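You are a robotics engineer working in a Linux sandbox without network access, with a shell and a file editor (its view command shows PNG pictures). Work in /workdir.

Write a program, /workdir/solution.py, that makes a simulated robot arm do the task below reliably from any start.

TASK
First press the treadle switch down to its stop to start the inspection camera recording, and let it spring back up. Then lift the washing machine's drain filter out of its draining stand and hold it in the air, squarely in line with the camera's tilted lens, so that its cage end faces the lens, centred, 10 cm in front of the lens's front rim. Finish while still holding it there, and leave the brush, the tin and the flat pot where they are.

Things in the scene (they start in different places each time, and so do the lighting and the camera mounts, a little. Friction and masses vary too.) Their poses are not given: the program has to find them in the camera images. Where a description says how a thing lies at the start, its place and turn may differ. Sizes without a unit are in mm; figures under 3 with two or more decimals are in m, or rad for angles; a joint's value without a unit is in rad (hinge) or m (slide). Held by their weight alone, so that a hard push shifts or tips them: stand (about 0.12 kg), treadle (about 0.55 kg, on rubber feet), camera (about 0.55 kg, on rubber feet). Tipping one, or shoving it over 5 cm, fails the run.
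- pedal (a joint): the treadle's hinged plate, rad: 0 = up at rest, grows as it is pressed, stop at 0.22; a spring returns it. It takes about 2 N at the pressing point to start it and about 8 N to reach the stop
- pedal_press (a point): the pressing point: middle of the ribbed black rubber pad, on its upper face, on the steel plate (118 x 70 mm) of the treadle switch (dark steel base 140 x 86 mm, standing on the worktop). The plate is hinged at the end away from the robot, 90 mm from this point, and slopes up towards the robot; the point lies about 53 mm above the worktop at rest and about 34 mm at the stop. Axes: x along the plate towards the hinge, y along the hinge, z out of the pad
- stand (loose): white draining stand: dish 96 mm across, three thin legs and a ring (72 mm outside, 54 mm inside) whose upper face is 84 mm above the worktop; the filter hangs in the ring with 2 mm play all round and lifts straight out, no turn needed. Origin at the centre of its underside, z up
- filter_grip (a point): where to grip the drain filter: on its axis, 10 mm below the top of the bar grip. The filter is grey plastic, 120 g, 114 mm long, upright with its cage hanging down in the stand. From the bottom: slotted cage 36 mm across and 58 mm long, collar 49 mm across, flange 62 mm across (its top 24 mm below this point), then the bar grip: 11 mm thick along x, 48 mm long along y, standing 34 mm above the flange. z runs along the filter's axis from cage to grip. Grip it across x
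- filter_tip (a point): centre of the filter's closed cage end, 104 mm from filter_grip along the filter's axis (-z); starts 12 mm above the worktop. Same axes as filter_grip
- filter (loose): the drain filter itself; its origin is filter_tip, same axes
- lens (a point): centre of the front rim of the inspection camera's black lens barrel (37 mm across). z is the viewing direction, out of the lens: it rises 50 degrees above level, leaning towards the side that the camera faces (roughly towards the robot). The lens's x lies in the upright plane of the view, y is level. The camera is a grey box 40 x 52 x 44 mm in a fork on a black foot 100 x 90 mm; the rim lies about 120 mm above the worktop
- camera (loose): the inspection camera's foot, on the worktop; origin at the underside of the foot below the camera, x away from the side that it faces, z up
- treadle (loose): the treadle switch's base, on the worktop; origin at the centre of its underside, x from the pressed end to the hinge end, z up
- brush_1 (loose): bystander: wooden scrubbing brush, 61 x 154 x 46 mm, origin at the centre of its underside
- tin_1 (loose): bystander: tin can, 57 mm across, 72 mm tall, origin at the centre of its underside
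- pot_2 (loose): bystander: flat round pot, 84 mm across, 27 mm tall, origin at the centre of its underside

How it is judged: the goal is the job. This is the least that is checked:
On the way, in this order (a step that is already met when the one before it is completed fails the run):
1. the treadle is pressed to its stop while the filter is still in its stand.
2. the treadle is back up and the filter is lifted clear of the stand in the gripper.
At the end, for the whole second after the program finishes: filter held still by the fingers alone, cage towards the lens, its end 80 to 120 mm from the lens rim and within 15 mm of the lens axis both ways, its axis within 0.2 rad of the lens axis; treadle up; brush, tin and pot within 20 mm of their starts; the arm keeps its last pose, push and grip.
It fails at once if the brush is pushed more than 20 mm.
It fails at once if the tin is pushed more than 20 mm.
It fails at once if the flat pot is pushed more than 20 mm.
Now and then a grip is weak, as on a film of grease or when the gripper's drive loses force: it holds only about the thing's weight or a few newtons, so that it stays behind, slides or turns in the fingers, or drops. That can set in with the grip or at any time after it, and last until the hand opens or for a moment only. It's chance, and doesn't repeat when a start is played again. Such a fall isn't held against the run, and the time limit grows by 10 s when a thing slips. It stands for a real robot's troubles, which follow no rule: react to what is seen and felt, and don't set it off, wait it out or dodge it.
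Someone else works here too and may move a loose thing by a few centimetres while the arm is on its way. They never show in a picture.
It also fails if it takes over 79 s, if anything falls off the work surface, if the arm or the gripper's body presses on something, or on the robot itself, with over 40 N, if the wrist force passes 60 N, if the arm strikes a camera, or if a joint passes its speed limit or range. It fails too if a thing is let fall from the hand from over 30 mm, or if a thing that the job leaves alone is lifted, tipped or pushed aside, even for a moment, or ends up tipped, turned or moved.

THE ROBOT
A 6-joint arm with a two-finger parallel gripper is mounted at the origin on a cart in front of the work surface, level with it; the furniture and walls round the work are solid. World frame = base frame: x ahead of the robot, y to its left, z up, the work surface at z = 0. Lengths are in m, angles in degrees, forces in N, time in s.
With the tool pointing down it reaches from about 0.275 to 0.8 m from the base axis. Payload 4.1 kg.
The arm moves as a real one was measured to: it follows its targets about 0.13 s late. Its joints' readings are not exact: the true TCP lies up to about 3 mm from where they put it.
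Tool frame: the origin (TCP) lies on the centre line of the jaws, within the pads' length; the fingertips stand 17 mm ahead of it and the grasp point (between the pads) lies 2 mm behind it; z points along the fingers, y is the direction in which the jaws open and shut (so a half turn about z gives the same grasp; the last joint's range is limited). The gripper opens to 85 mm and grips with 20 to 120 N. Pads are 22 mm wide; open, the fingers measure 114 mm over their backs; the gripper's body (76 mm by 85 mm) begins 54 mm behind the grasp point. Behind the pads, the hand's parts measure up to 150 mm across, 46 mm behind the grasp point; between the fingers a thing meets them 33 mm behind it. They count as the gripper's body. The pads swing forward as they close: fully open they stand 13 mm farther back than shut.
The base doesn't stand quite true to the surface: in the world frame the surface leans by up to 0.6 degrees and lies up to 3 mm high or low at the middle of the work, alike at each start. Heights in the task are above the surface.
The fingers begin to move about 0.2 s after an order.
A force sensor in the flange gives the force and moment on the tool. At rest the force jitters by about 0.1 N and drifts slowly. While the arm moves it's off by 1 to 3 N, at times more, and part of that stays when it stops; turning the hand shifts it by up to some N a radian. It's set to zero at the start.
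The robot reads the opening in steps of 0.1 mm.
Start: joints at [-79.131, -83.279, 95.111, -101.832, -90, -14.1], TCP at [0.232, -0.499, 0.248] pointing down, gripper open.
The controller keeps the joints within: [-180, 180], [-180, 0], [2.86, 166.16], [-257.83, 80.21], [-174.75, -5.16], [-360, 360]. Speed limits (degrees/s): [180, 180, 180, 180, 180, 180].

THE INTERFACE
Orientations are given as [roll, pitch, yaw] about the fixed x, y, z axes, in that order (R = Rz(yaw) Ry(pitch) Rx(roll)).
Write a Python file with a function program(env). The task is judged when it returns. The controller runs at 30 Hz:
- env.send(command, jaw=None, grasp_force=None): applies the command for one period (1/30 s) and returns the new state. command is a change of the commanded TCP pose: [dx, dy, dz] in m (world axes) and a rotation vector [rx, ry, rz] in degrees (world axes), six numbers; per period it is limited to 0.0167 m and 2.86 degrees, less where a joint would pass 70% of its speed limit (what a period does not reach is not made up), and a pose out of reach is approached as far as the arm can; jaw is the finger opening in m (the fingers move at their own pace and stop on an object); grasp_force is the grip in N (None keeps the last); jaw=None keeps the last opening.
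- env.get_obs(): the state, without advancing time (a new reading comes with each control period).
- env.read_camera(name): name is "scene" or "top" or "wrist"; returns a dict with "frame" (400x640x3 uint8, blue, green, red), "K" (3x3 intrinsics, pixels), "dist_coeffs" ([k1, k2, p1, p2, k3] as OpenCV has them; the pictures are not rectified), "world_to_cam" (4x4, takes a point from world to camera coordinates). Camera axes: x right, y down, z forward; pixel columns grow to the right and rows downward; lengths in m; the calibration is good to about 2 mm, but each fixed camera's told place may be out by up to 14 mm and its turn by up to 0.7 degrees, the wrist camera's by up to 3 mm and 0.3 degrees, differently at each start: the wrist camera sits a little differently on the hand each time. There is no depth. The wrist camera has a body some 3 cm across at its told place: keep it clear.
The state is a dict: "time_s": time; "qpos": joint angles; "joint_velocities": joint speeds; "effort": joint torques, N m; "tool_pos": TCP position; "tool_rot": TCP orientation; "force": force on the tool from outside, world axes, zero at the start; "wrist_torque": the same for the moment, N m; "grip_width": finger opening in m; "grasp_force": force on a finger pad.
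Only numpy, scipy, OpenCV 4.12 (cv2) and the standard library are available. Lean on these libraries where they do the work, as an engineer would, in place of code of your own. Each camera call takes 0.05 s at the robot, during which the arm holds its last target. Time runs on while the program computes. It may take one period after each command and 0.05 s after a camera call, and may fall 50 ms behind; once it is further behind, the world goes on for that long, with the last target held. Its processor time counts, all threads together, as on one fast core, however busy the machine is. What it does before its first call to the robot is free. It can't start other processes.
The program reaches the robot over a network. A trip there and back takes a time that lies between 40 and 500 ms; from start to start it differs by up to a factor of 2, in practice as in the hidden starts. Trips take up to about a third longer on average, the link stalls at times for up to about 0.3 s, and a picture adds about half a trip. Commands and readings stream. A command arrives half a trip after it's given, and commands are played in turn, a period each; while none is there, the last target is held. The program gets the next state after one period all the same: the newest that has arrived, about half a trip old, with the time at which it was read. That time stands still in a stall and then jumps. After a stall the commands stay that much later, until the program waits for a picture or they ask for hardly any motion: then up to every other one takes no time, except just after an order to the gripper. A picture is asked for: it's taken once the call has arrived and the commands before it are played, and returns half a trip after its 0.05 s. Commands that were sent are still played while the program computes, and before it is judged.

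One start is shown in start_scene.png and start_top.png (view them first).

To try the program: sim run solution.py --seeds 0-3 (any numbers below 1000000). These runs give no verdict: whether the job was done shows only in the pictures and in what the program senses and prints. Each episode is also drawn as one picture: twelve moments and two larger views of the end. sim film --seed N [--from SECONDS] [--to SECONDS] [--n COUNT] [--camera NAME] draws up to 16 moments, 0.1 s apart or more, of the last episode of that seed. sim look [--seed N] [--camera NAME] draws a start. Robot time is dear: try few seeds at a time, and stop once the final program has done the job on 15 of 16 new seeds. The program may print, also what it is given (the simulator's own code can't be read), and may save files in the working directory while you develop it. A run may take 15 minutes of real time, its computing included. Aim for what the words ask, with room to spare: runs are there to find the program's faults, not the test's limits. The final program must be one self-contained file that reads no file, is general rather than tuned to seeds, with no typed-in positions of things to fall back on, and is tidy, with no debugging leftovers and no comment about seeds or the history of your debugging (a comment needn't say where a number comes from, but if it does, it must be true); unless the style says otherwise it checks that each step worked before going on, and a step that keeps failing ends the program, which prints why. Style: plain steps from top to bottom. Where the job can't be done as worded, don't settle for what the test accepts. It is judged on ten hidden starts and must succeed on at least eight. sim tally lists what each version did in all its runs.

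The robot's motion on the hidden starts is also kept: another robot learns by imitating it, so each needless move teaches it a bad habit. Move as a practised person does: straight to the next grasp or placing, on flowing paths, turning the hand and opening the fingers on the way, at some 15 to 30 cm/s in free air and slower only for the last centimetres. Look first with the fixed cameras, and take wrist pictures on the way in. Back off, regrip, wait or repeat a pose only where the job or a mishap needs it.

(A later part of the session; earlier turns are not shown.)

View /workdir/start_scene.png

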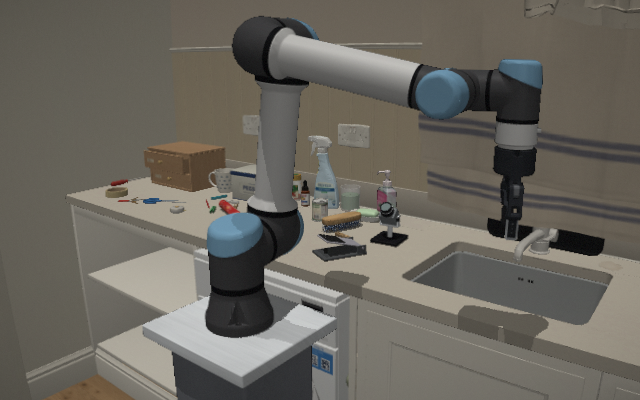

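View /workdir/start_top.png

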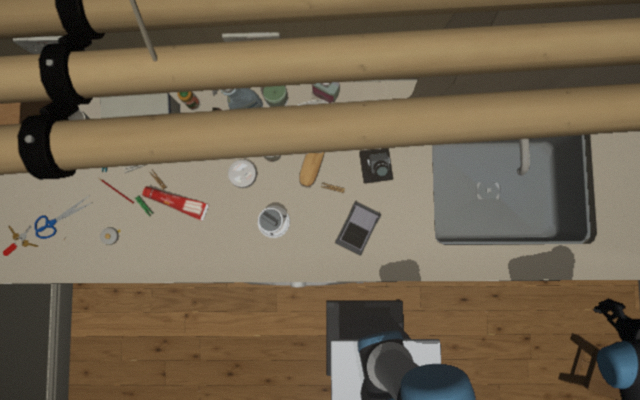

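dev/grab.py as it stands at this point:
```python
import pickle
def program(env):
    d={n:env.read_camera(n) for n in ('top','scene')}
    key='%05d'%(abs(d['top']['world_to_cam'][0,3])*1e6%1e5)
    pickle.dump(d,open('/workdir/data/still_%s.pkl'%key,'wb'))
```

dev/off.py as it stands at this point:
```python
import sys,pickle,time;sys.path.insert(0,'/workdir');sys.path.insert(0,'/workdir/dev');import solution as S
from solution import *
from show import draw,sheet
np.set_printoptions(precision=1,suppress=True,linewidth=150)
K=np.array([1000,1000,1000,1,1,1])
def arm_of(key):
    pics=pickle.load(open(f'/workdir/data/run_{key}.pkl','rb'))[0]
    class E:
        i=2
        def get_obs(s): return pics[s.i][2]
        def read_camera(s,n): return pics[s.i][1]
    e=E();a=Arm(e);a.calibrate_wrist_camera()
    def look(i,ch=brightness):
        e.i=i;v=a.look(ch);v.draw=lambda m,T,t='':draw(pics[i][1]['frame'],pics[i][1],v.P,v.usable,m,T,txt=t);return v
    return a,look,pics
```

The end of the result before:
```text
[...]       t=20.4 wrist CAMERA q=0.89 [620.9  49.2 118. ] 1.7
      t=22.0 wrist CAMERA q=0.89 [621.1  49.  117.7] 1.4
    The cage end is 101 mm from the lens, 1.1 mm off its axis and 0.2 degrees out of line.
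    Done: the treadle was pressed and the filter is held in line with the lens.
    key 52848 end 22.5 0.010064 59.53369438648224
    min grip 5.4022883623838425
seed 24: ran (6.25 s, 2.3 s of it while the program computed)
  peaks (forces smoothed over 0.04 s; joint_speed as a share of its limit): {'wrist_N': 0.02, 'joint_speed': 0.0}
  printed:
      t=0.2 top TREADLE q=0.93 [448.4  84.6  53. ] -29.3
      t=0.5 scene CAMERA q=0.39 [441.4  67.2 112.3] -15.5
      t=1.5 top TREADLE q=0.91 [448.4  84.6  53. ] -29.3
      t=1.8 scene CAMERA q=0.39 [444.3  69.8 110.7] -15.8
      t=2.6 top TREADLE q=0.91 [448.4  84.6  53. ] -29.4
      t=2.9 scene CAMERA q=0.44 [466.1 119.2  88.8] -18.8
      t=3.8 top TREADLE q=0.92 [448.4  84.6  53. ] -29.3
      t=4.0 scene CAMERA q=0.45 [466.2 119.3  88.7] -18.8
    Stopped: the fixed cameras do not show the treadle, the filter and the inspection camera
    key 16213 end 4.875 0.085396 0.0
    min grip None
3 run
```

```bash
cd /workdir; python3 - <<'E'
import pickle,cv2,numpy as np
pics,log,fits=pickle.load(open('data/run_16213.pkl','rb'))
s=pics[1][1]['frame'].copy();u=fits[1][6];cv2.drawContours(s,cv2.findContours(1-u,1,1)[0],-1,(255,0,0),1)
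cv2.imwrite('pics/B.png',np.vstack([cv2.resize(pics[0][1]['frame'][110:290,180:480],None,fx=4,fy=4,interpolation=2),cv2.resize(s[140:290,220:520],None,fx=4,fy=4,interpolation=2)]))
E
```

View /workdir/pics/B.png

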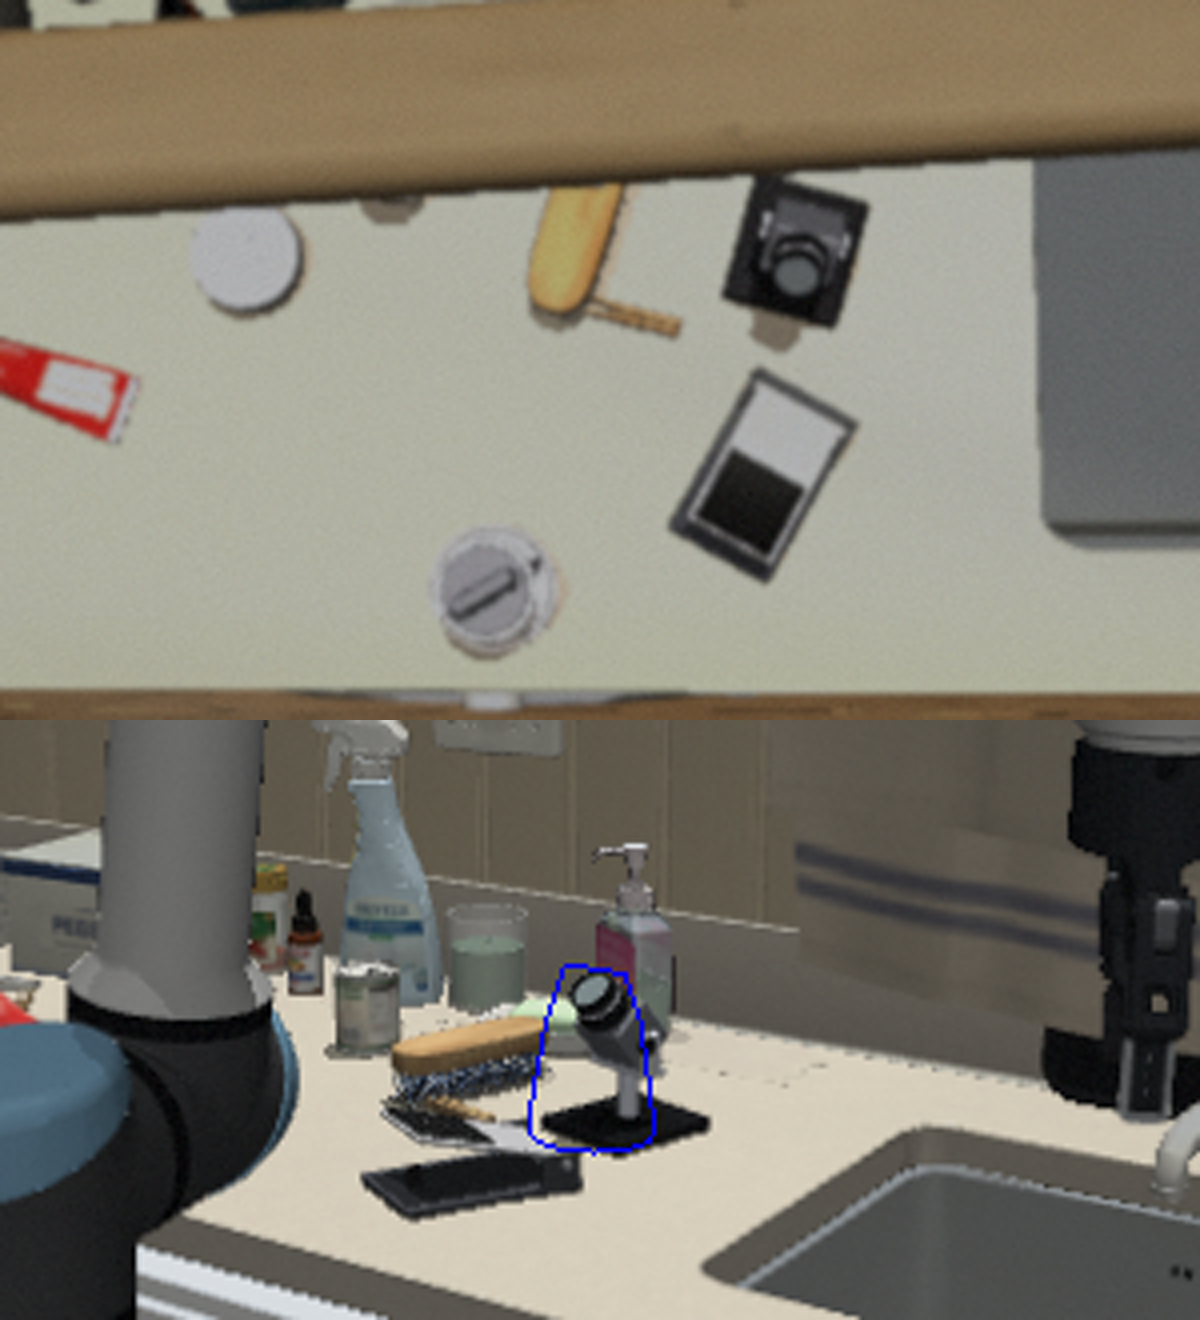

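```bash
cd /workdir; mkdir -p data/old; mv data/still_* data/old; sim run dev/grab.py --seeds 124-153 | tail -1
cat > dev/c11.py <<'E'
from off import *
import glob
D=pickle.load(open('data/all.pkl','rb'))[:33]
seen={round(d['top']['world_to_cam'][0,3],6) for d in D}
for f in sorted(glob.glob('data/run_*')):
    p=pickle.load(open(f,'rb'))[0];k=round(p[0][1]['world_to_cam'][0,3],6)
    if k not in seen: seen.add(k);D.append({'top':p[0][1],'scene':p[1][1]})
D+=[pickle.load(open(f,'rb')) for f in sorted(glob.glob('data/still_*'))]
pickle.dump(D,open('data/all.pkl','wb'))
ims=[];R=[]
for i,d in enumerate(D):
    v=View(d['top']);t,qt=v.refine(TREADLE,v.search(TREADLE,turns(raised(MIDDLE,PRESS_HEIGHT),60,12),WORKTOP,.8)[0],FROM_ABOVE,2.4)
    s=View(d['scene']);c,qc=s.refine(CAMERA,s.search(CAMERA,turns(raised(MIDDLE,LENS_HEIGHT),30,15),WORKTOP,.5)[0],FROM_AFAR,1.5);c[2,3]=.12
    top=View(d['top'],blueness)
    for w in(top,v): w.ignore([x for x,_ in TREADLE],t);w.ignore([cylinder(120,[0])],c)
    shifts,cand=WORKTOP,[]
    for _ in range(8):
        disc,_=top.search(FLANGE_ON_RING,[raised(MIDDLE,GRIP_HEIGHT)],shifts,.4)
        T,a=top.search(FLANGE_AND_DISH,[disc],square(.004,.001),.1)
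        b=v.search(FLANGE_AND_DISH,[disc],square(.004,.001),.1)[1]
        cand.append((T,a,b));shifts=shifts[norm((MIDDLE-disc)[:2,3]+shifts[:,:2],axis=1)>.02]
    A=np.array([x[1:] for x in cand]);j=A.sum(1).argmax();far=np.array([norm((x[0]-cand[j][0])[:2,3])>.04 for x in cand])
    R.append((i,qt,qc,j,A[j,0],A[j,0]-A[far,0].max(),A[j].mean(),A[j].mean()-A[far].mean(1).max()))
    u,w=np.int32(v.project(cand[j][0][None,:3,3])[0]);ims.append(cv2.resize(cv2.copyMakeBorder(d['top']['frame'],30,30,30,30,0)[w:w+60,u:u+60],(150,150)))
R=np.array(R);np.set_printoptions(precision=2);print(len(R))
for k in range(1,8): o=np.argsort(R[:,k] if k!=3 else -R[:,k])[:5];print(['','qt','qc','rank','blue','blue margin','both','both margin'][k],R[o,k],R[o,0])
sheet(ims,'A.png',12)
E
python3 dev/c11.py
```

View /workdir/pics/A.png

```text
30 run
79
qt [0.83 0.83 0.84 0.84 0.84] [48. 11. 26. 23. 43.]
qc [0.84 0.91 0.92 0.92 0.93] [58. 43. 39. 48. 26.]
rank [1. 1. 1. 1. 0.] [15.  8. 50. 78.  4.]
blue [0.48 0.49 0.53 0.53 0.57] [77. 18. 39. 33.  6.]
blue margin [0.06 0.08 0.09 0.15 0.16] [33. 77. 39.  6. 18.]
both [0.55 0.56 0.57 0.59 0.6 ] [39. 77. 69. 33.  8.]
both margin [0.08 0.1  0.11 0.12 0.14] [70.  8. 39. 33. 26.]
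```

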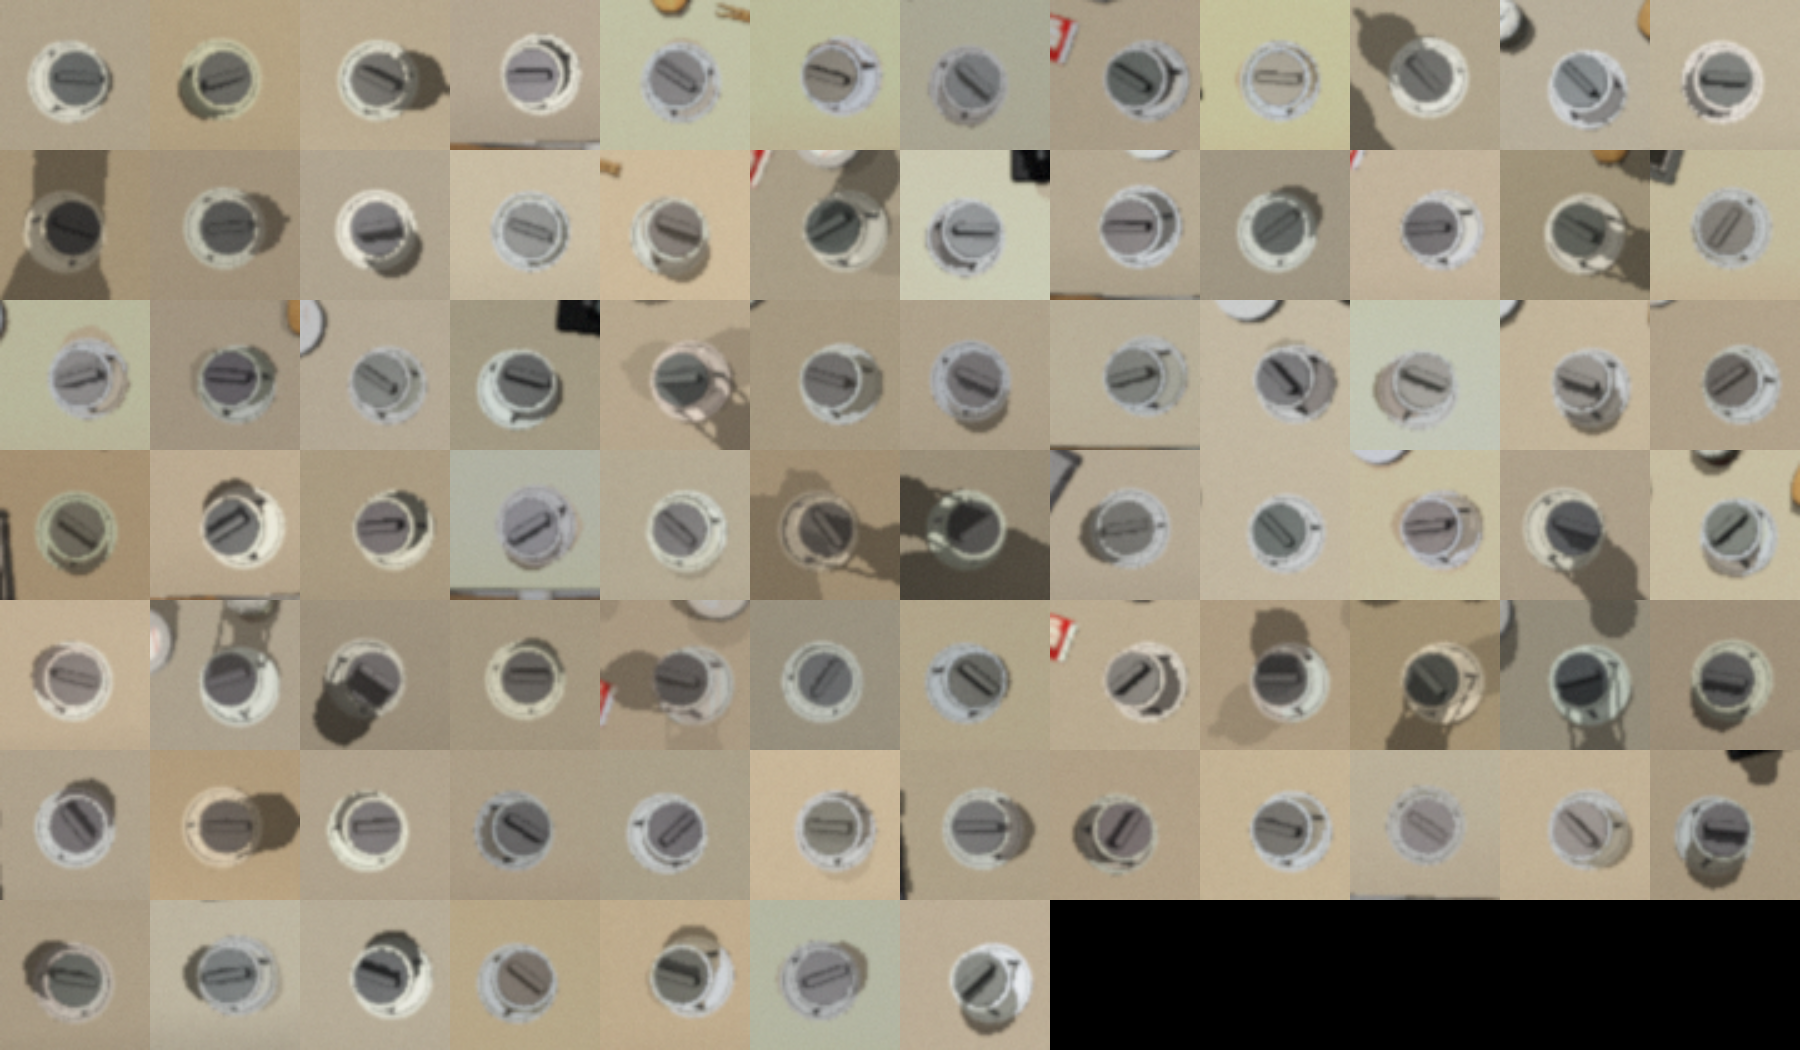

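```bash
cd /workdir && cat -n solution.py
```

```bash
cd /workdir && cat dev/c5.py dev/c11.py dev/rec.py; sim tally
```

```text
     1	"""Press the treadle, lift the drain filter out of its stand and hold it in front of the lens.
     2	
     3	Things are found by matching the outlines of simple solid models to the edges in a picture:
     4	roughly with the fixed cameras, then exactly with the wrist camera on the way in.
     5	Poses are 4x4 matrices in metres; the models are written in millimetres.
     6	"""
     7	from collections import deque, namedtuple
     8	
     9	import cv2
    10	import numpy as np
    11	from numpy.linalg import inv, norm
    12	from scipy.optimize import least_squares
    13	from scipy.spatial.transform import Rotation
    14	
    15	RATE = 30
    16	FAST, SLOW, TURN_RATE = 0.27, 0.10, 60  # m/s, m/s, degrees/s
    17	STOP_FORCE = 14  # N: well above what the treadle's spring alone gives
    18	GRIP_FORCE = 60
    19	BAR_OPENING, CAGE_OPENING = 0.06, 0.05
    20	REACH = 0.79
    21	CLEAR_HEIGHT = 0.23  # of the tool, with the filter well out of its stand
    22	TRIES, GRIP_TRIES = 4, 6
    23	GOOD_FIT = 0.65  # share of a model's outline that must lie on edges
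    24	
    25	
    26	class Failed(Exception):
    27	    """A step that could not be made to work."""
    28	
    29	
    30	# ---------------------------------------------------------------- geometry
    31	
    32	def pose(xyz=(0, 0, 0), rpy=(0, 0, 0)):
    33	    T = np.eye(4)
    34	    T[:3, :3] = Rotation.from_euler("xyz", rpy, degrees=True).as_matrix()
    35	    T[:3, 3] = xyz
    36	    return T
    37	
    38	
    39	def raised(T, height):
    40	    return pose((0, 0, height)) @ T
    41	
    42	
    43	def nudged(T, change):
    44	    """T moved along (mm) and turned about (degrees) its own axes."""
    45	    D = np.eye(4)
    46	    D[:3, :3], D[:3, 3] = cv2.Rodrigues(np.radians(change[3:]))[0], change[:3] / 1000
    47	    return T @ D
    48	
    49	
    50	def difference(A, B):
    51	    """Shift and rotation vector (degrees), in world axes, that take pose A to pose B."""
    52	    return np.r_[B[:3, 3] - A[:3, 3], Rotation.from_matrix(B[:3, :3] @ A[:3, :3].T).as_rotvec(degrees=True)]
    53	
    54	
    55	def close(A, B, distance, angle):
    56	    change = difference(A, B)
    57	    return norm(change[:3]) < distance and norm(change[3:]) < angle
    58	
    59	
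    60	def heading(T):
    61	    return np.degrees(np.arctan2(T[1, 0], T[0, 0]))
    62	
    63	
    64	def towards(A, B, distance):
    65	    """Pose A shifted level in the direction of B."""
    66	    way = (B[:3, 3] - A[:3, 3]) * [1, 1, 0]
    67	    return pose(way * distance / max(norm(way), distance)) @ A
    68	
    69	
    70	def apply(T, points):
    71	    return points @ T[:3, :3].T + T[:3, 3]
    72	
    73	
    74	def grid(x, y, z=(0,)):
    75	    return np.array(np.meshgrid(x, y, z)).reshape(3, -1).T
    76	
    77	
    78	def span(reach, step):
    79	    return np.arange(-reach, reach + step / 2, step)
    80	
    81	
    82	def square(reach, step):
    83	    """Level shifts all round."""
    84	    return grid(span(reach, step), span(reach, step))
    85	
    86	
    87	def turns(T, reach, step):
    88	    """Pose T turned about the vertical through its origin."""
    89	    return [pose(T[:3, 3], (0, 0, angle)) @ pose(-T[:3, 3]) @ T for angle in span(reach, step)]
    90	
    91	
    92	# ---------------------------------------------------------------- models
    93	# A model lists convex parts from front to back, each with how it looks against its surroundings.
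    94	
    95	DARK, LIGHT, EITHER, COVER = 1, -1, 0, None
    96	
    97	
    98	def box(x, y, z):
    99	    return grid(x, y, z) / 1000
   100	
   101	
   102	def cylinder(diameter, heights):
   103	    angles = np.linspace(0, 2 * np.pi, 32, endpoint=False)
   104	    return np.array([(diameter / 2 * np.cos(a), diameter / 2 * np.sin(a), z) for z in heights for a in angles]) / 1000
   105	
   106	
   107	# Treadle: origin at the pressing point, x level towards the hinge. Pad, plate, base.
   108	PRESS_HEIGHT = 0.053
   109	PRESS_STROKE = np.array([-0.004, 0, -0.019])
   110	PLATE = pose(rpy=(0, 15.5, 0))
   111	TREADLE = [(apply(PLATE, box((-30, 30), (-30.5, 30.5), (0, -2))), DARK),
   112	           (apply(PLATE, box((-32, 86), (-35, 35), (-2, -6))), LIGHT),
   113	           (box((-45, 95), (-43, 43), (-50, -44)), DARK)]
   114	
   115	# Filter: origin at the grip point, z from cage to grip.
   116	GRIP_HEIGHT = 0.116
   117	TIP = pose((0, 0, -0.104))
   118	BAR = box((-5.5, 5.5), (-24, 24), (-24, 10))
   119	FLANGE, COLLAR, CAGE = cylinder(62, (-24, -30)), cylinder(49, (-30, -46)), cylinder(36, (-46, -104))
   120	RING, DISH = cylinder(72, (-32, -38)), cylinder(96, (-111, -116))
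   121	FLANGE_ON_RING = [(FLANGE, DARK)]
   122	FLANGE_AND_DISH = [(FLANGE, DARK), (RING, COVER), (DISH, EITHER)]
   123	FILTER_IN_STAND = [(BAR, EITHER), (FLANGE, DARK)]
   124	HELD_BY_BAR = [(part, EITHER) for part in (BAR, FLANGE, COLLAR, CAGE)]
   125	HELD_BY_CAGE = [(part, EITHER) for part in (CAGE, COLLAR, FLANGE)]
   126	
   127	# A filter on its side: origin in the cage, x towards the tip and level when it rests on flange and cage.
   128	LYING = pose(rpy=(0, -80, 0)) @ pose((0, 0, 0.066))
   129	JOINTS = cylinder(44, (-16, -44)), cylinder(31, (-40, -60))  # cover the edges where its parts meet
   130	LYING_FILTER = ([(apply(LYING, part), COVER) for part in JOINTS]
   131	                + [(apply(LYING, part), DARK) for part in (FLANGE, COLLAR, CAGE)])
   132	
   133	# Inspection camera: origin at the lens, x level and away from the side that it faces.
   134	# Glass, barrel, box, fork, post, foot.
   135	LENS_HEIGHT, VIEWING_DISTANCE = 0.120, 0.100
   136	LENS = pose(rpy=(0, -40, 0))
   137	CAMERA = [(apply(LENS, cylinder(30, [0])), LIGHT),
   138	          (apply(LENS, cylinder(37, (0, -31))), DARK),
   139	          (apply(LENS, box((-22, 22), (-30, 30), (-31, -71))), COVER),
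   140	          (box((29, 53), (-32, 32), (-75, -40)), COVER),
   141	          (box((33, 49), (-8, 8), (-110, -70)), COVER),
   142	          (box((-12.5, 87), (-45, 45), (-118, -109.5)), DARK)]
   143	
   144	# Hand, in the tool frame.
   145	FINGERTIP = 0.017
   146	OPEN_PADS = [(np.vstack([box((-11, 11), (side * 42.7, side * 44.2), (-33, 0)),
   147	                         box((-7.5, 7.5), (side * 42.7, side * 44.2), [3])]), DARK) for side in (-1, 1)]
   148	
   149	
   150	def hand_parts(opening):
   151	    """The palm, fingers and links, which hide part of the wrist picture."""
   152	    half = opening * 500
   153	    tip = 17 - 13 * (half / 42.5) ** 2
   154	    parts = [box((-38, 11), (-45, 45), (-56, -70))]
   155	    for side in (-1, 1):
   156	        parts.append(np.vstack([box((-12, 12), (side * (half - 1), side * (half + 8)), [tip]),
   157	                                box((-14, 14), (side * (half - 1), side * (half + 17)), (tip - 20, tip - 40))]))
   158	        parts.append(np.vstack([box((-13, 13), (side * half, side * (half + 40)), [tip - 44]),
   159	                                box((-13, 13), (side * half / 2, side * 75), [-75])]))
   160	    return parts
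   161	
   162	
   163	# ---------------------------------------------------------------- seeing
   164	
   165	def brightness(frame):
   166	    return cv2.cvtColor(frame, cv2.COLOR_BGR2GRAY)
   167	
   168	
   169	def blueness(frame):
   170	    """Shows the white stand best against the beige worktop."""
   171	    return frame[..., 0]
   172	
   173	
   174	def warmth(frame):
   175	    """Red over blue, capped near the beige worktop's own: grey things are dark and shadows hardly show."""
   176	    ratio = (frame[..., 2] + 10) / (frame[..., 0] + 10)
   177	    worktop = np.median(ratio[:200:4, ::4])
   178	    return 150 * np.clip(ratio / worktop, 0.8, 1.05) ** 2
   179	
   180	
   181	def sample(image, pixels):
   182	    return cv2.remap(image, np.float32(pixels), None, cv2.INTER_LINEAR)
   183	
   184	
   185	def blank(mask, pixels):
   186	    cv2.fillConvexPoly(mask, np.int32(cv2.convexHull(pixels) * 8), 0, shift=3)
   187	
   188	
   189	def across(field, pixels, normals, shades):
   190	    """A gradient field's component across an outline, positive where it has the expected sense."""
   191	    gradient = sample(field, pixels)
   192	    value = gradient[..., 0] * normals[:, 0] + gradient[..., 1] * normals[:, 1]
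   193	    return np.where(shades == EITHER, np.abs(value), value * shades)
   194	
   195	
   196	class View:
   197	    """The edges of one picture, and the means to fit models to them."""
   198	
   199	    def __init__(self, shot, channel=brightness):
   200	        self.P = shot["K"] @ shot["world_to_cam"][:3]
   201	        grey = cv2.undistort(channel(np.float32(shot["frame"])), shot["K"], shot["dist_coeffs"])
   202	        grey = cv2.GaussianBlur(grey, (0, 0), 0.6)
   203	        level = cv2.blur(cv2.dilate(grey, np.ones((5, 5))), (5, 5)) + 15
   204	        slopes = [cv2.Sobel(grey, cv2.CV_32F, i, 1 - i, scale=1 / 8) / level for i in (1, 0)]
   205	        size = np.hypot(cv2.magnitude(*slopes), 0.02)
   206	        self.slope = cv2.merge(slopes)
   207	        self.direction = cv2.merge([slope / size for slope in slopes])
   208	        self.usable = np.ones(grey.shape, np.uint8)
   209	
   210	    def project(self, points):
   211	        h = apply(self.P, points)
   212	        return np.float32(h[:, :2] / h[:, 2:])
   213	
   214	    def ignore(self, parts, T):
   215	        for corners in parts:
   216	            blank(self.usable, self.project(apply(T, corners)))
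   217	
   218	    def shows(self, T):
   219	        """Whether the origin of T falls within the picture."""
   220	        return sample(np.ones_like(self.usable), self.project(T[None, :3, 3])[None])[0, 0] > 0
   221	
   222	    def outline(self, model, T, count):
   223	        """Up to count points round each part of the model at pose T, with their outward normals and shades."""
   224	        free, rows = np.ones_like(self.usable), []
   225	        for corners, shade in model:
   226	            pixels = self.project(apply(T, corners))
   227	            if shade is not COVER:
   228	                first = cv2.convexHull(pixels, returnPoints=False).ravel()
   229	                second = np.roll(first, -1)
   230	                sides = pixels[second] - pixels[first]
   231	                lengths = norm(sides, axis=1)
   232	                ends = np.cumsum(lengths)
   233	                along = (np.arange(count) + 0.5) * ends[-1] / count
   234	                i = np.searchsorted(ends, along)
   235	                share = (ends[i] - along) / lengths[i]
   236	                points = corners[second[i]] + share[:, None] * (corners[first[i]] - corners[second[i]])
   237	                normals = sides[i, ::-1] * [1, -1] / lengths[i, None]
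   238	                seen = sample(free, self.project(apply(T, points))[None])[0] > 0
   239	                rows.append(np.c_[points, normals, np.full(count, shade)][seen])
   240	            blank(free, pixels)
   241	        rows = np.float32(np.vstack(rows))
   242	        return rows[:, :3], rows[:, 3:5], rows[:, 5]
   243	
   244	    def search(self, model, guesses, shifts, blur):
   245	        """Of all guesses, each shifted in all ways, the pose whose outline lies best on the edges, and its score."""
   246	        field = cv2.GaussianBlur(self.direction * self.usable[..., None], (0, 0), blur)
   247	        offsets = np.float32(self.P[:, :3] @ shifts.T)[:, :, None]
   248	        best, best_score = guesses[0], 0
   249	        for T in guesses:
   250	            points, normals, shades = self.outline(model, T, 28)
   251	            if len(points) < 10:
   252	                continue
   253	            u, v, w = np.float32(apply(self.P, apply(T, points)).T)[:, None] + offsets
   254	            agreement = across(field, cv2.merge([u / w, v / w]), normals, shades)
   255	            scores = (agreement * np.abs(agreement)).mean(axis=1)
   256	            if scores.max() > best_score:
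   257	                best, best_score = pose(shifts[scores.argmax()]) @ T, scores.max()
   258	        return best, best_score
   259	
   260	    def refine(self, model, start, spread, reach, least=60):
   261	        """The pose near start that fits best, and the share of the visible outline that lies on an edge.
   262	
   263	        spread is the expected error of start along and about its axes, reach that of its outline in pixels.
   264	        The share is taken of no fewer than least points, so that a fit gains nothing by hiding its outline.
   265	        """
   266	        spread, x = np.array(spread, float), np.zeros(6)
   267	        for width in np.linspace(reach, 1.5, 4):
   268	            T = nudged(start, x * spread)
   269	            points, normals, shades = self.outline(model, T, 90)
   270	            if len(points) < 40:
   271	                return T, 0
   272	            pixels, steps = self.project(apply(T, points)), span(width, 0.25)[:, None]
   273	            strength = across(self.slope, pixels + steps[..., None] * normals, normals, shades)
   274	            peaks = (strength * np.exp(-0.5 * (steps / width) ** 2)).argmax(axis=0)
   275	            edges = pixels + steps[peaks] * normals
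   276	            visible = sample(self.usable, pixels[None])[0] > 0
   277	            found = visible & (across(self.direction, edges[None], normals, shades)[0] > 0.7)
   278	
   279	            def misses(x):
   280	                h = apply(self.P, apply(nudged(start, x * spread), points))
   281	                return np.sum((h[:, :2] / h[:, 2:] - edges) * normals, axis=1)[found]
   282	
   283	            x = least_squares(lambda x: np.r_[np.arcsinh(2 * misses(x)) / 2, x], x, max_nfev=8).x
   284	        return nudged(start, x * spread), np.sum(np.abs(misses(x)) < 1) / max(visible.sum(), least)
   285	
   286	    def find(self, model, guesses, shifts, spread, blur=1.5):
   287	        """The model's pose, or None if too little of its outline is there."""
   288	        T, support = self.refine(model, self.search(model, guesses, shifts, blur)[0], spread, 3 * blur)
   289	        return T if support >= GOOD_FIT else None
   290	
   291	
   292	# ---------------------------------------------------------------- moving
   293	
   294	class Arm:
   295	    def __init__(self, env):
   296	        self.env = env
   297	        self.state = env.get_obs()
   298	        self.target = self.seen_from = self.last_held_at = self.measured()
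   299	        self.told_mount = self.true_mount = None
   300	
   301	    def measured(self):
   302	        return pose(self.state["tool_pos"], self.state["tool_rot"])
   303	
   304	    def step(self, target, jaw=None, force=None):
   305	        self.state = self.env.send(difference(self.target, target), jaw, force)
   306	        self.target = target
   307	        if self.state["grasp_force"] > 0.5:
   308	            self.last_held_at = self.measured()
   309	
< truncated lines 310-374 >
...4	
   375	def hand_on_cage(lying):
   376	    """The tool across the fallen filter's cage, with the wrist camera on the side of its tip."""
   377	    return lying @ pose((0, 0, 0.005), (180, 0, 0))
   378	
   379	
   380	# ---------------------------------------------------------------- the steps
   381	
   382	# Where a search looks: the worktop within the arm's reach, or round a thing's last known place.
   383	MIDDLE = pose((0.57, 0.12, 0))
   384	WORKTOP = grid(span(0.27, 0.0045), span(0.45, 0.0045))
   385	NEARBY = square(0.06, 0.002)
   386	AROUND = square(0.12, 0.0025)
   387	
   388	# How far a fit is expected to move along (mm) and about (degrees) the thing's own axes.
   389	FROM_ABOVE = (10, 10, 0, 0, 0, 10)
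   390	FROM_AFAR = (100, 100, 30, 0, 0, 10)  # with the height free, the thing's apparent size gives its range
   391	CLOSE_UP = (5, 5, 3, 0.5, 0.5, 5)
   392	IN_HAND = (1, 2, 3, 2, 1.5, 0.3)
   393	
   394	
   395	def spot_filter(top):
   396	    """Of the best few dark discs in the top picture, the one that also has the stand's dish round it."""
   397	    shifts, candidates = WORKTOP, []
   398	    for _ in range(6):
   399	        disc, _ = top.search(FLANGE_ON_RING, [raised(MIDDLE, GRIP_HEIGHT)], shifts, 0.4)
   400	        candidates.append(top.search(FLANGE_AND_DISH, [disc], square(0.004, 0.001), 0.1))
   401	        shifts = shifts[norm((MIDDLE - disc)[:2, 3] + shifts[:, :2], axis=1) > 0.02]
   402	    flange, score = max(candidates, key=lambda candidate: candidate[1])
   403	    if score < 0.45:
   404	        return None
   405	    # The edges inside the flange are mostly the bar's long sides, which face along the filter's x.
   406	    slopes = sample(top.slope, top.project(apply(flange, box(span(14, 2), span(14, 2), [-5])))[None])[0]
   407	    centre, *ends = top.project(apply(flange, np.array([[0, 0, 0], [0.01, 0, 0], [0, 0.01, 0]])))
   408	    x, y = np.linalg.svd(slopes @ (ends - centre).T, full_matrices=False)[2][0]
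   409	    return flange @ pose(rpy=(0, 0, (np.degrees(np.arctan2(y, x)) + 90) % 180 - 90))
   410	
   411	
   412	def survey(env):
   413	    """Rough poses of the treadle, the filter and the inspection camera, from the fixed cameras."""
   414	    for _ in range(TRIES):
   415	        shot, scene = env.read_camera("top"), View(env.read_camera("scene"))
   416	        treadle = View(shot).find(TREADLE, turns(raised(MIDDLE, PRESS_HEIGHT), 60, 12), WORKTOP, FROM_ABOVE, 0.8)
   417	        if treadle is None:
   418	            continue
   419	        top = View(shot, blueness)
   420	        top.ignore([corners for corners, _ in TREADLE], treadle)
   421	        filter_ = spot_filter(top)
   422	        if filter_ is None:
   423	            continue
   424	        scene.ignore([np.vstack([BAR, RING, DISH])], filter_)
   425	        camera = scene.find(CAMERA, turns(raised(MIDDLE, LENS_HEIGHT), 30, 15), WORKTOP, FROM_AFAR, 0.5)
   426	        if camera is not None:
   427	            return treadle, filter_, raised(camera, LENS_HEIGHT - camera[2, 3])
   428	    raise Failed("the fixed cameras do not show the treadle, the filter and the inspection camera")
   429	
   430	
   431	def press_to_stop(arm, treadle):
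   432	    """Press along the pad's own path, creeping the last millimetres. True if the stop was felt."""
   433	    touch = hand_on(treadle, FINGERTIP + 0.001)
   434	    stop = pose(treadle[:3, :3] @ PRESS_STROKE) @ touch
   435	    unloaded = arm.state["force"][2]
   436	    arm.move((raised(touch, 0.02), SLOW), (touch, 0.06), (raised(stop, 0.0025), 0.03), blend=0.35)
   437	    felt = arm.feel_down(stop[2, 3] - 0.007, 0.003, unloaded + STOP_FORCE)
   438	    return felt and abs(arm.state["tool_pos"][2] - stop[2, 3]) < 0.005
   439	
   440	
   441	def press_treadle(arm, treadle, filter_):
   442	    """Press the treadle to its stop with shut fingers, and see it back up while leaving for the filter."""
   443	    hover = hand_on(treadle, 0.075)
   444	    arm.move((towards(raised(hover, 0.07), arm.target, 0.06), FAST), (hover, FAST), jaw=0)
   445	    seen = arm.look().find(TREADLE, turns(treadle, 20, 5), NEARBY, CLOSE_UP)
   446	    for _ in range(TRIES):
   447	        if seen is None:
   448	            arm.move((hand_on(treadle, 0.14), SLOW))
   449	            seen = arm.look().find(TREADLE, turns(treadle, 40, 5), AROUND, CLOSE_UP)
   450	            continue
   451	        treadle = seen
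   452	        stopped = press_to_stop(arm, treadle)
   453	        arm.move((hand_on(treadle, 0.03), SLOW), (towards(hand_on(treadle, 0.12), filter_, 0.025), FAST), blend=0.3)
   454	        seen = arm.look().find(TREADLE, turns(treadle, 20, 5), NEARBY, CLOSE_UP)
   455	        if stopped and seen is not None and abs(seen[2, 3] - treadle[2, 3]) < 0.006:
   456	            return
   457	        print("The treadle's stop was not felt, or it was not seen back up; trying again.")
   458	    raise Failed("the treadle could not be pressed to its stop and seen back up")
   459	
   460	
   461	def find_in_stand(arm, guess):
   462	    """The filter in its stand, where it may also sit high after falling back."""
   463	    view = arm.look()
   464	    flange, _ = view.search(FLANGE_ON_RING, [guess, raised(guess, 0.012)], NEARBY, 1.5)
   465	    shifts = grid(span(0.004, 0.002), span(0.004, 0.002), span(0.012, 0.004))
   466	    return view.find(FILTER_IN_STAND, turns(flange, 90, 6), shifts, CLOSE_UP, 1.0)
   467	
   468	
   469	def find_lying(arm, guess):
   470	    return arm.look(warmth).find(LYING_FILTER, turns(guess, 30, 6), NEARBY, CLOSE_UP)
   471	
   472	
   473	def room_for_hand(tool, stand, camera):
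   474	    """Whether the open hand can come down to a pose without meeting the stand's ring or the inspection camera."""
   475	    obstacles = np.vstack([apply(stand, RING), *(apply(camera, corners) for corners, _ in CAMERA[:4])])
   476	    x, y, z = apply(inv(tool), obstacles).T
   477	    half_width = np.interp(-z, [-0.015, 0.02, 0.04], [0.033, 0.042, 0.068], left=0)
   478	    return not np.any((np.abs(x) < 0.03) & (np.abs(y) < half_width))
   479	
   480	
   481	def lower_onto_bar(arm, goal):
   482	    unloaded = arm.state["force"]
   483	    arm.move((raised(goal, 0.035), 0.14), (goal, 0.08), blend=0.4,
   484	             until=lambda: norm(arm.state["force"] - unloaded) > 10)
   485	
   486	
   487	def lower_onto_cage(arm, goal):
   488	    """Go down by feel, since a fallen filter may lie against something."""
   489	    arm.move((raised(goal, 0.035), 0.14))
   490	    if arm.feel_down(goal[2, 3], 0.008, arm.state["force"][2] + 6):
   491	        arm.move((raised(goal, 0.1), SLOW), blend=0.2)
   492	        raise Failed("something beside the fallen filter is in the way of the fingers")
   493	
   494	
   495	def track_by_bar(view, expected):
   496	    """Where the filter is now: as expected, or slid out along the pads and swung about them."""
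   497	    def swung(T, height, turn, droop=0):
   498	        return T @ pose((0, 0, height), (turn, droop, 0)) @ pose((0, 0, -height))
   499	
   500	    kept, kept_support = view.refine(HELD_BY_BAR, expected, IN_HAND, 3, 110)
   501	    guesses = [swung(expected, 0.003, turn, droop) for turn in span(30, 2) for droop in span(4, 4)]
   502	    slides = np.outer(np.arange(-0.004, 0.028, 0.002), -expected[:3, 2])
   503	    flange, _ = view.search([(BAR, COVER), (FLANGE, EITHER)], guesses, slides, 1)
   504	    # The flange gives the place; only the cage, which just shows beyond it, gives the exact lean.
   505	    fits = [view.refine(HELD_BY_BAR, swung(flange, -0.027, lean), IN_HAND, 3, 110) for lean in span(9, 3)]
   506	    now, support = max(fits + [(kept, kept_support + 0.03)], key=lambda fit: fit[1])
   507	    return now if support > 0.5 else None
   508	
   509	
   510	def track_by_cage(view, expected):
   511	    now, support = view.refine(HELD_BY_CAGE, expected, (3, 0.5, 5, 0.3, 3, 0), 6)
   512	    return now if support > 0.5 else None
   513	
   514	
   515	# The two ways to hold the filter: how it is found, where the hand goes and how, the fingers' opening before
   516	# and after, the filter's frame within the found one, how it is followed in the hand, and the lookout: the tool's
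   517	# pose, relative to its final one, from which the wrist camera sees the lens past the filter.
   518	Hold = namedtuple("Hold", "find hand lower opening thickness frame track lookout")
   519	BY_BAR = Hold(find_in_stand, hand_on, lower_onto_bar, BAR_OPENING, 0.011,
   520	              pose(), track_by_bar, pose((-0.04, 0, -0.025)))
   521	BY_CAGE = Hold(find_lying, hand_on_cage, lower_onto_cage, CAGE_OPENING, 0.036,
   522	               LYING @ pose(rpy=(0, 0, -50)), track_by_cage, pose((0, 0, -0.03), (0, 35, 0)))
   523	
   524	# How a fallen filter can come to rest: on flange and cage, on flange and bar, or upright on its tip.
   525	RESTS = [(LYING_FILTER, turns(pose((0, 0, 0.0245)), 180, 12), BY_CAGE),
   526	         (LYING_FILTER, turns(pose((0, 0, 0.050), (0, -47, 0)), 180, 12), BY_CAGE),
   527	         (FLANGE_ON_RING, [inv(TIP)], BY_BAR)]
   528	
   529	
   530	def search_worktop(arm, place):
   531	    """Look over the worktop round a place, then check the best match from close by. Its pose and hold."""
   532	    arm.move((pose((*place[:2, 3], 0.34), (180, -12, 0)), FAST), jaw=CAGE_OPENING)
   533	    view, fits = arm.look(warmth), []
   534	    for tile in grid(np.arange(-0.06, 0.31, 0.12), span(0.24, 0.12)) + [*place[:2, 3], 0]:
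   535	        for model, guesses, hold in RESTS:
   536	            rough, _ = view.search(model, [pose(tile) @ T for T in guesses], square(0.06, 0.003), 1.5)
   537	            fits.append((*view.refine(model, rough, CLOSE_UP, 4), hold))
   538	    rough, support, hold = max(fits, key=lambda fit: fit[1])
   539	    if support < 0.8:
   540	        return None, None
   541	    if norm(rough[:2, 3]) > REACH:
   542	        raise Failed("the filter has fallen out of reach")
   543	    arm.move((hold.hand(rough) @ pose((0, 0, -0.14)), FAST), jaw=hold.opening)
   544	    return hold.find(arm, rough), hold
   545	
   546	
   547	def grip(arm, thing, hold):
   548	    """Come down on the filter, see that it is between the pads, and shut them. Its pose in the tool frame, or None."""
   549	    hold.lower(arm, hold.hand(thing))
   550	    thing = hold.find(arm, thing)
   551	    if thing is not None and close(arm.target, hold.hand(thing), 0.012, 15):
   552	        if not close(arm.target, hold.hand(thing), 0.004, 6):
   553	            arm.move((hold.hand(thing), SLOW), blend=0.3)
   554	        arm.set_jaw(0, GRIP_FORCE)
   555	        if abs(arm.state["grip_width"] - hold.thickness) < 0.004:
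   556	            return inv(arm.target) @ thing @ hold.frame
   557	        arm.set_jaw(hold.opening)
   558	    arm.move((raised(arm.target, 0.065), SLOW))
   559	    return None
   560	
   561	
   562	def showing_pose(camera, held):
   563	    """The tool pose that puts the held filter on the lens axis, its tip at the viewing distance."""
   564	    return camera @ LENS @ pose((0, 0, VIEWING_DISTANCE)) @ inv(held @ TIP)
   565	
   566	
   567	def show_filter(arm, camera, held, hold):
   568	    """Lift the filter and carry it to the lens until it is seen in line and still. False if it leaves the fingers."""
   569	    def lost():
   570	        return arm.state["grip_width"] < hold.thickness - 0.005
   571	
   572	    clear = raised(arm.target, CLEAR_HEIGHT - arm.target[2, 3])
   573	    arm.move((clear, 0.18), (showing_pose(camera, held) @ hold.lookout, FAST), until=lost)
   574	    for _ in range(2 * TRIES):
   575	        if lost():
   576	            return False
   577	        view = arm.look()
   578	        now = hold.track(view, arm.seen_from @ held)
   579	        if now is None:
   580	            continue
   581	        still, held = close(arm.seen_from @ held, now, 0.004, 3), inv(arm.seen_from) @ now
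   582	        if not still:
   583	            print("The filter has shifted in the fingers; allowing for it.")
   584	        view.ignore((FLANGE, COLLAR, CAGE), now)
   585	        seen = view.find(CAMERA, turns(camera, 20, 10), AROUND, CLOSE_UP) if view.shows(camera) else camera
   586	        if seen is None:
   587	            arm.move((raised(showing_pose(camera, held) @ hold.lookout, 0.05), SLOW), until=lost)
   588	            continue
   589	        camera = seen
   590	        tip = inv(camera @ LENS) @ now @ TIP
   591	        if not close(tip, pose((0, 0, VIEWING_DISTANCE)), 0.005, 3):
   592	            arm.move((showing_pose(camera, held), 0.12), until=lost)
   593	        elif still and not lost():
   594	            print(f"The cage end is {1000 * tip[2, 3]:.0f} mm from the lens, {1000 * norm(tip[:2, 3]):.1f} mm off"
   595	                  f" its axis and {np.degrees(np.arcsin(norm(tip[:2, 2]))):.1f} degrees out of line.")
   596	            return True
   597	    raise Failed("the filter could not be seen to stay in line with the lens")
   598	
   599	
   600	def present_filter(arm, filter_, camera):
   601	    """Take the filter from its stand to the lens; if it slips away, find it and take it from there."""
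   602	    place = filter_
   603	    for _ in range(GRIP_TRIES):
   604	        at_stand, seen = norm(difference(place, filter_)[:2]) < 0.04, None
   605	        if at_stand:
   606	            arm.move((hand_on(filter_, 0.065), FAST), jaw=BAR_OPENING)
   607	            seen = find_in_stand(arm, filter_)
   608	        if seen is not None:
   609	            filter_, hold = seen, BY_BAR
   610	        else:
   611	            seen, hold = search_worktop(arm, place)
   612	        if seen is None:
   613	            print("The filter is not in sight; looking elsewhere.")
   614	            place = towards(camera, filter_, 0.12) if at_stand else filter_
   615	            continue
   616	        if hold is BY_CAGE and not room_for_hand(hand_on_cage(seen), filter_, camera):
   617	            raise Failed("the filter has fallen too close to its stand or the inspection camera to be gripped")
   618	        held = grip(arm, seen, hold)
   619	        if held is not None and show_filter(arm, camera, held, hold):
   620	            return
   621	        print("The filter was not gripped, or slipped from the fingers; trying again.")
   622	        place = seen if held is None else arm.last_held_at
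   623	    raise Failed("the filter could not be found, gripped and kept in the fingers")
   624	
   625	
   626	def program(env):
   627	    cv2.setNumThreads(1)
   628	    arm = Arm(env)
   629	    try:
   630	        treadle, filter_, camera = survey(env)
   631	        arm.calibrate_wrist_camera()
   632	        press_treadle(arm, treadle, filter_)
   633	        present_filter(arm, filter_, camera)
   634	        print("Done: the treadle was pressed and the filter is held in line with the lens.")
   635	    except Failed as reason:
   636	        print("Stopped:", reason)
```

```text
import sys,pickle,time;sys.path.insert(0,'/workdir');import solution as S
o=S.View.refine;q=[]
def r(*a): x=o(*a);q.append(round(float(x[1]),2));return x
S.View.refine=r
for i,d in enumerate(pickle.load(open('data/all.pkl','rb'))):
    class E:
        def read_camera(s,n): return d[n]
    q.clear();t=time.time();print(i,*[(T[:2,3].round(3).tolist(),round(S.heading(T))) for T in S.survey(E())],q,round(time.time()-t,2))
from off import *
import glob
D=pickle.load(open('data/all.pkl','rb'))[:33]
seen={round(d['top']['world_to_cam'][0,3],6) for d in D}
for f in sorted(glob.glob('data/run_*')):
    p=pickle.load(open(f,'rb'))[0];k=round(p[0][1]['world_to_cam'][0,3],6)
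    if k not in seen: seen.add(k);D.append({'top':p[0][1],'scene':p[1][1]})
D+=[pickle.load(open(f,'rb')) for f in sorted(glob.glob('data/still_*'))]
pickle.dump(D,open('data/all.pkl','wb'))
ims=[];R=[]
for i,d in enumerate(D):
    v=View(d['top']);t,qt=v.refine(TREADLE,v.search(TREADLE,turns(raised(MIDDLE,PRESS_HEIGHT),60,12),WORKTOP,.8)[0],FROM_ABOVE,2.4)
    s=View(d['scene']);c,qc=s.refine(CAMERA,s.search(CAMERA,turns(raised(MIDDLE,LENS_HEIGHT),30,15),WORKTOP,.5)[0],FROM_AFAR,1.5);c[2,3]=.12
    top=View(d['top'],blueness)
    for w in(top,v): w.ignore([x for x,_ in TREADLE],t);w.ignore([cylinder(120,[0])],c)
    shifts,cand=WORKTOP,[]
    for _ in range(8):
        disc,_=top.search(FLANGE_ON_RING,[raised(MIDDLE,GRIP_HEIGHT)],shifts,.4)
        T,a=top.search(FLANGE_AND_DISH,[disc],square(.004,.001),.1)
        b=v.search(FLANGE_AND_DISH,[disc],square(.004,.001),.1)[1]
        cand.append((T,a,b));shifts=shifts[norm((MIDDLE-disc)[:2,3]+shifts[:,:2],axis=1)>.02]
    A=np.array([x[1:] for x in cand]);j=A.sum(1).argmax();far=np.array([norm((x[0]-cand[j][0])[:2,3])>.04 for x in cand])
    R.append((i,qt,qc,j,A[j,0],A[j,0]-A[far,0].max(),A[j].mean(),A[j].mean()-A[far].mean(1).max()))
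    u,w=np.int32(v.project(cand[j][0][None,:3,3])[0]);ims.append(cv2.resize(cv2.copyMakeBorder(d['top']['frame'],30,30,30,30,0)[w:w+60,u:u+60],(150,150)))
R=np.array(R);np.set_printoptions(precision=2);print(len(R))
for k in range(1,8): o=np.argsort(R[:,k] if k!=3 else -R[:,k])[:5];print(['','qt','qc','rank','blue','blue margin','both','both margin'][k],R[o,k],R[o,0])
sheet(ims,'A.png',12)
import sys,pickle,time,traceback,numpy as np,importlib.util
sp=importlib.util.spec_from_file_location('solution','/workdir/solution.py');S=importlib.util.module_from_spec(sp);sp.loader.exec_module(S)
class Rec:
    def __init__(s,env): s.env=env;s.log=[];s.pics=[];s.fits=[]
    def get_obs(s): return s.env.get_obs()
    def send(s,c,jaw=None,f=None):
        o=s.env.send(c,jaw,f);s.log.append((np.array(c),jaw,o));return o
    def read_camera(s,n):
        c=s.env.read_camera(n);s.pics.append((n,c,s.env.get_obs()));return c
def program(env,wrap=Rec):
    r=wrap(env);orig=S.View.refine
    def refine(self,model,*a):
        T,q=orig(self,model,*a)
        name=next((k for k,v in vars(S).items() if v is model),'?')
        self.idx=getattr(self,'idx',None)
        r.fits.append((self.n,name,model,T,q,self.P,self.usable.copy()))
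        print('  t=%.1f %s %s q=%.2f'%(r.pics[self.n][2]['time_s'],r.pics[self.n][0],name,q),(T[:3,3]*1000).round(1),round(S.heading(T),1))
        return T,q
    init=S.View.__init__
    def ini(self,shot,*a): init(self,shot,*a);self.n=max(i for i,p in enumerate(r.pics) if p[1]['frame'] is shot['frame'])
    S.View.refine=refine;S.View.__init__=ini
    try: S.program(r)
    except Exception: print(traceback.format_exc())
    r.read_camera('scene')
    key='%05d'%(abs(r.pics[0][1]['world_to_cam'][0,3])*1e6%1e5)
    print('key',key,'end',r.get_obs()['time_s'],r.get_obs()['grip_width'],r.get_obs()['grasp_force'])
    g=[o['grasp_force'] for c,j,o in r.log if .008<o['grip_width']<.0115 and j is None];print('min grip',min(g) if g else None)
    pickle.dump((r.pics,r.log,r.fits),open('/workdir/data/run_%s.pkl'%key,'wb'))
version 1, dev/grab.py: 8 runs, on seeds 0-7; peak wrist force 0 N, highest fall 0 mm, largest shift of a thing to be left alone 0 mm
version 2, dev/explore.py: 1 runs, on seeds 0; peak wrist force 57 N, highest fall 0 mm, largest shift of a thing to be left alone 0 mm
version 3, dev/rec.py: 9 runs, on seeds 0-8; peak wrist force 39 N, highest fall 0 mm, largest shift of a thing to be left alone 0 mm
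version 4, dev/grab.py: 54 runs, on seeds 100-153; peak wrist force 0 N, highest fall 0 mm, largest shift of a thing to be left alone 0 mm
version 5, dev/drop.py: 19 runs, on seeds 5,7-9,12-13,15; peak wrist force 66 N, highest fall 131 mm, largest shift of a thing to be left alone 9 mm
version 6, dev/slide.py: 2 runs, on seeds 10-11; peak wrist force 24 N, highest fall 0 mm, largest shift of a thing to be left alone 0 mm
version 7, dev/slide.py: 2 runs, on seeds 10-11; peak wrist force 25 N, highest fall 0 mm, largest shift of a thing to be left alone 0 mm
version 8, dev/slide.py: 1 runs, on seeds 14; peak wrist force 31 N, highest fall 0 mm, largest shift of a thing to be left alone 0 mm
version 9, dev/rec.py: 6 runs, on seeds 16-21; peak wrist force 28 N, highest fall 0 mm, largest shift of a thing to be left alone 0 mm
version 10, dev/moved.py: 3 runs, on seeds 22-24; peak wrist force 31 N, highest fall 0 mm, largest shift of a thing to be left alone 0 mm
The program as it stands hasn't run.
```

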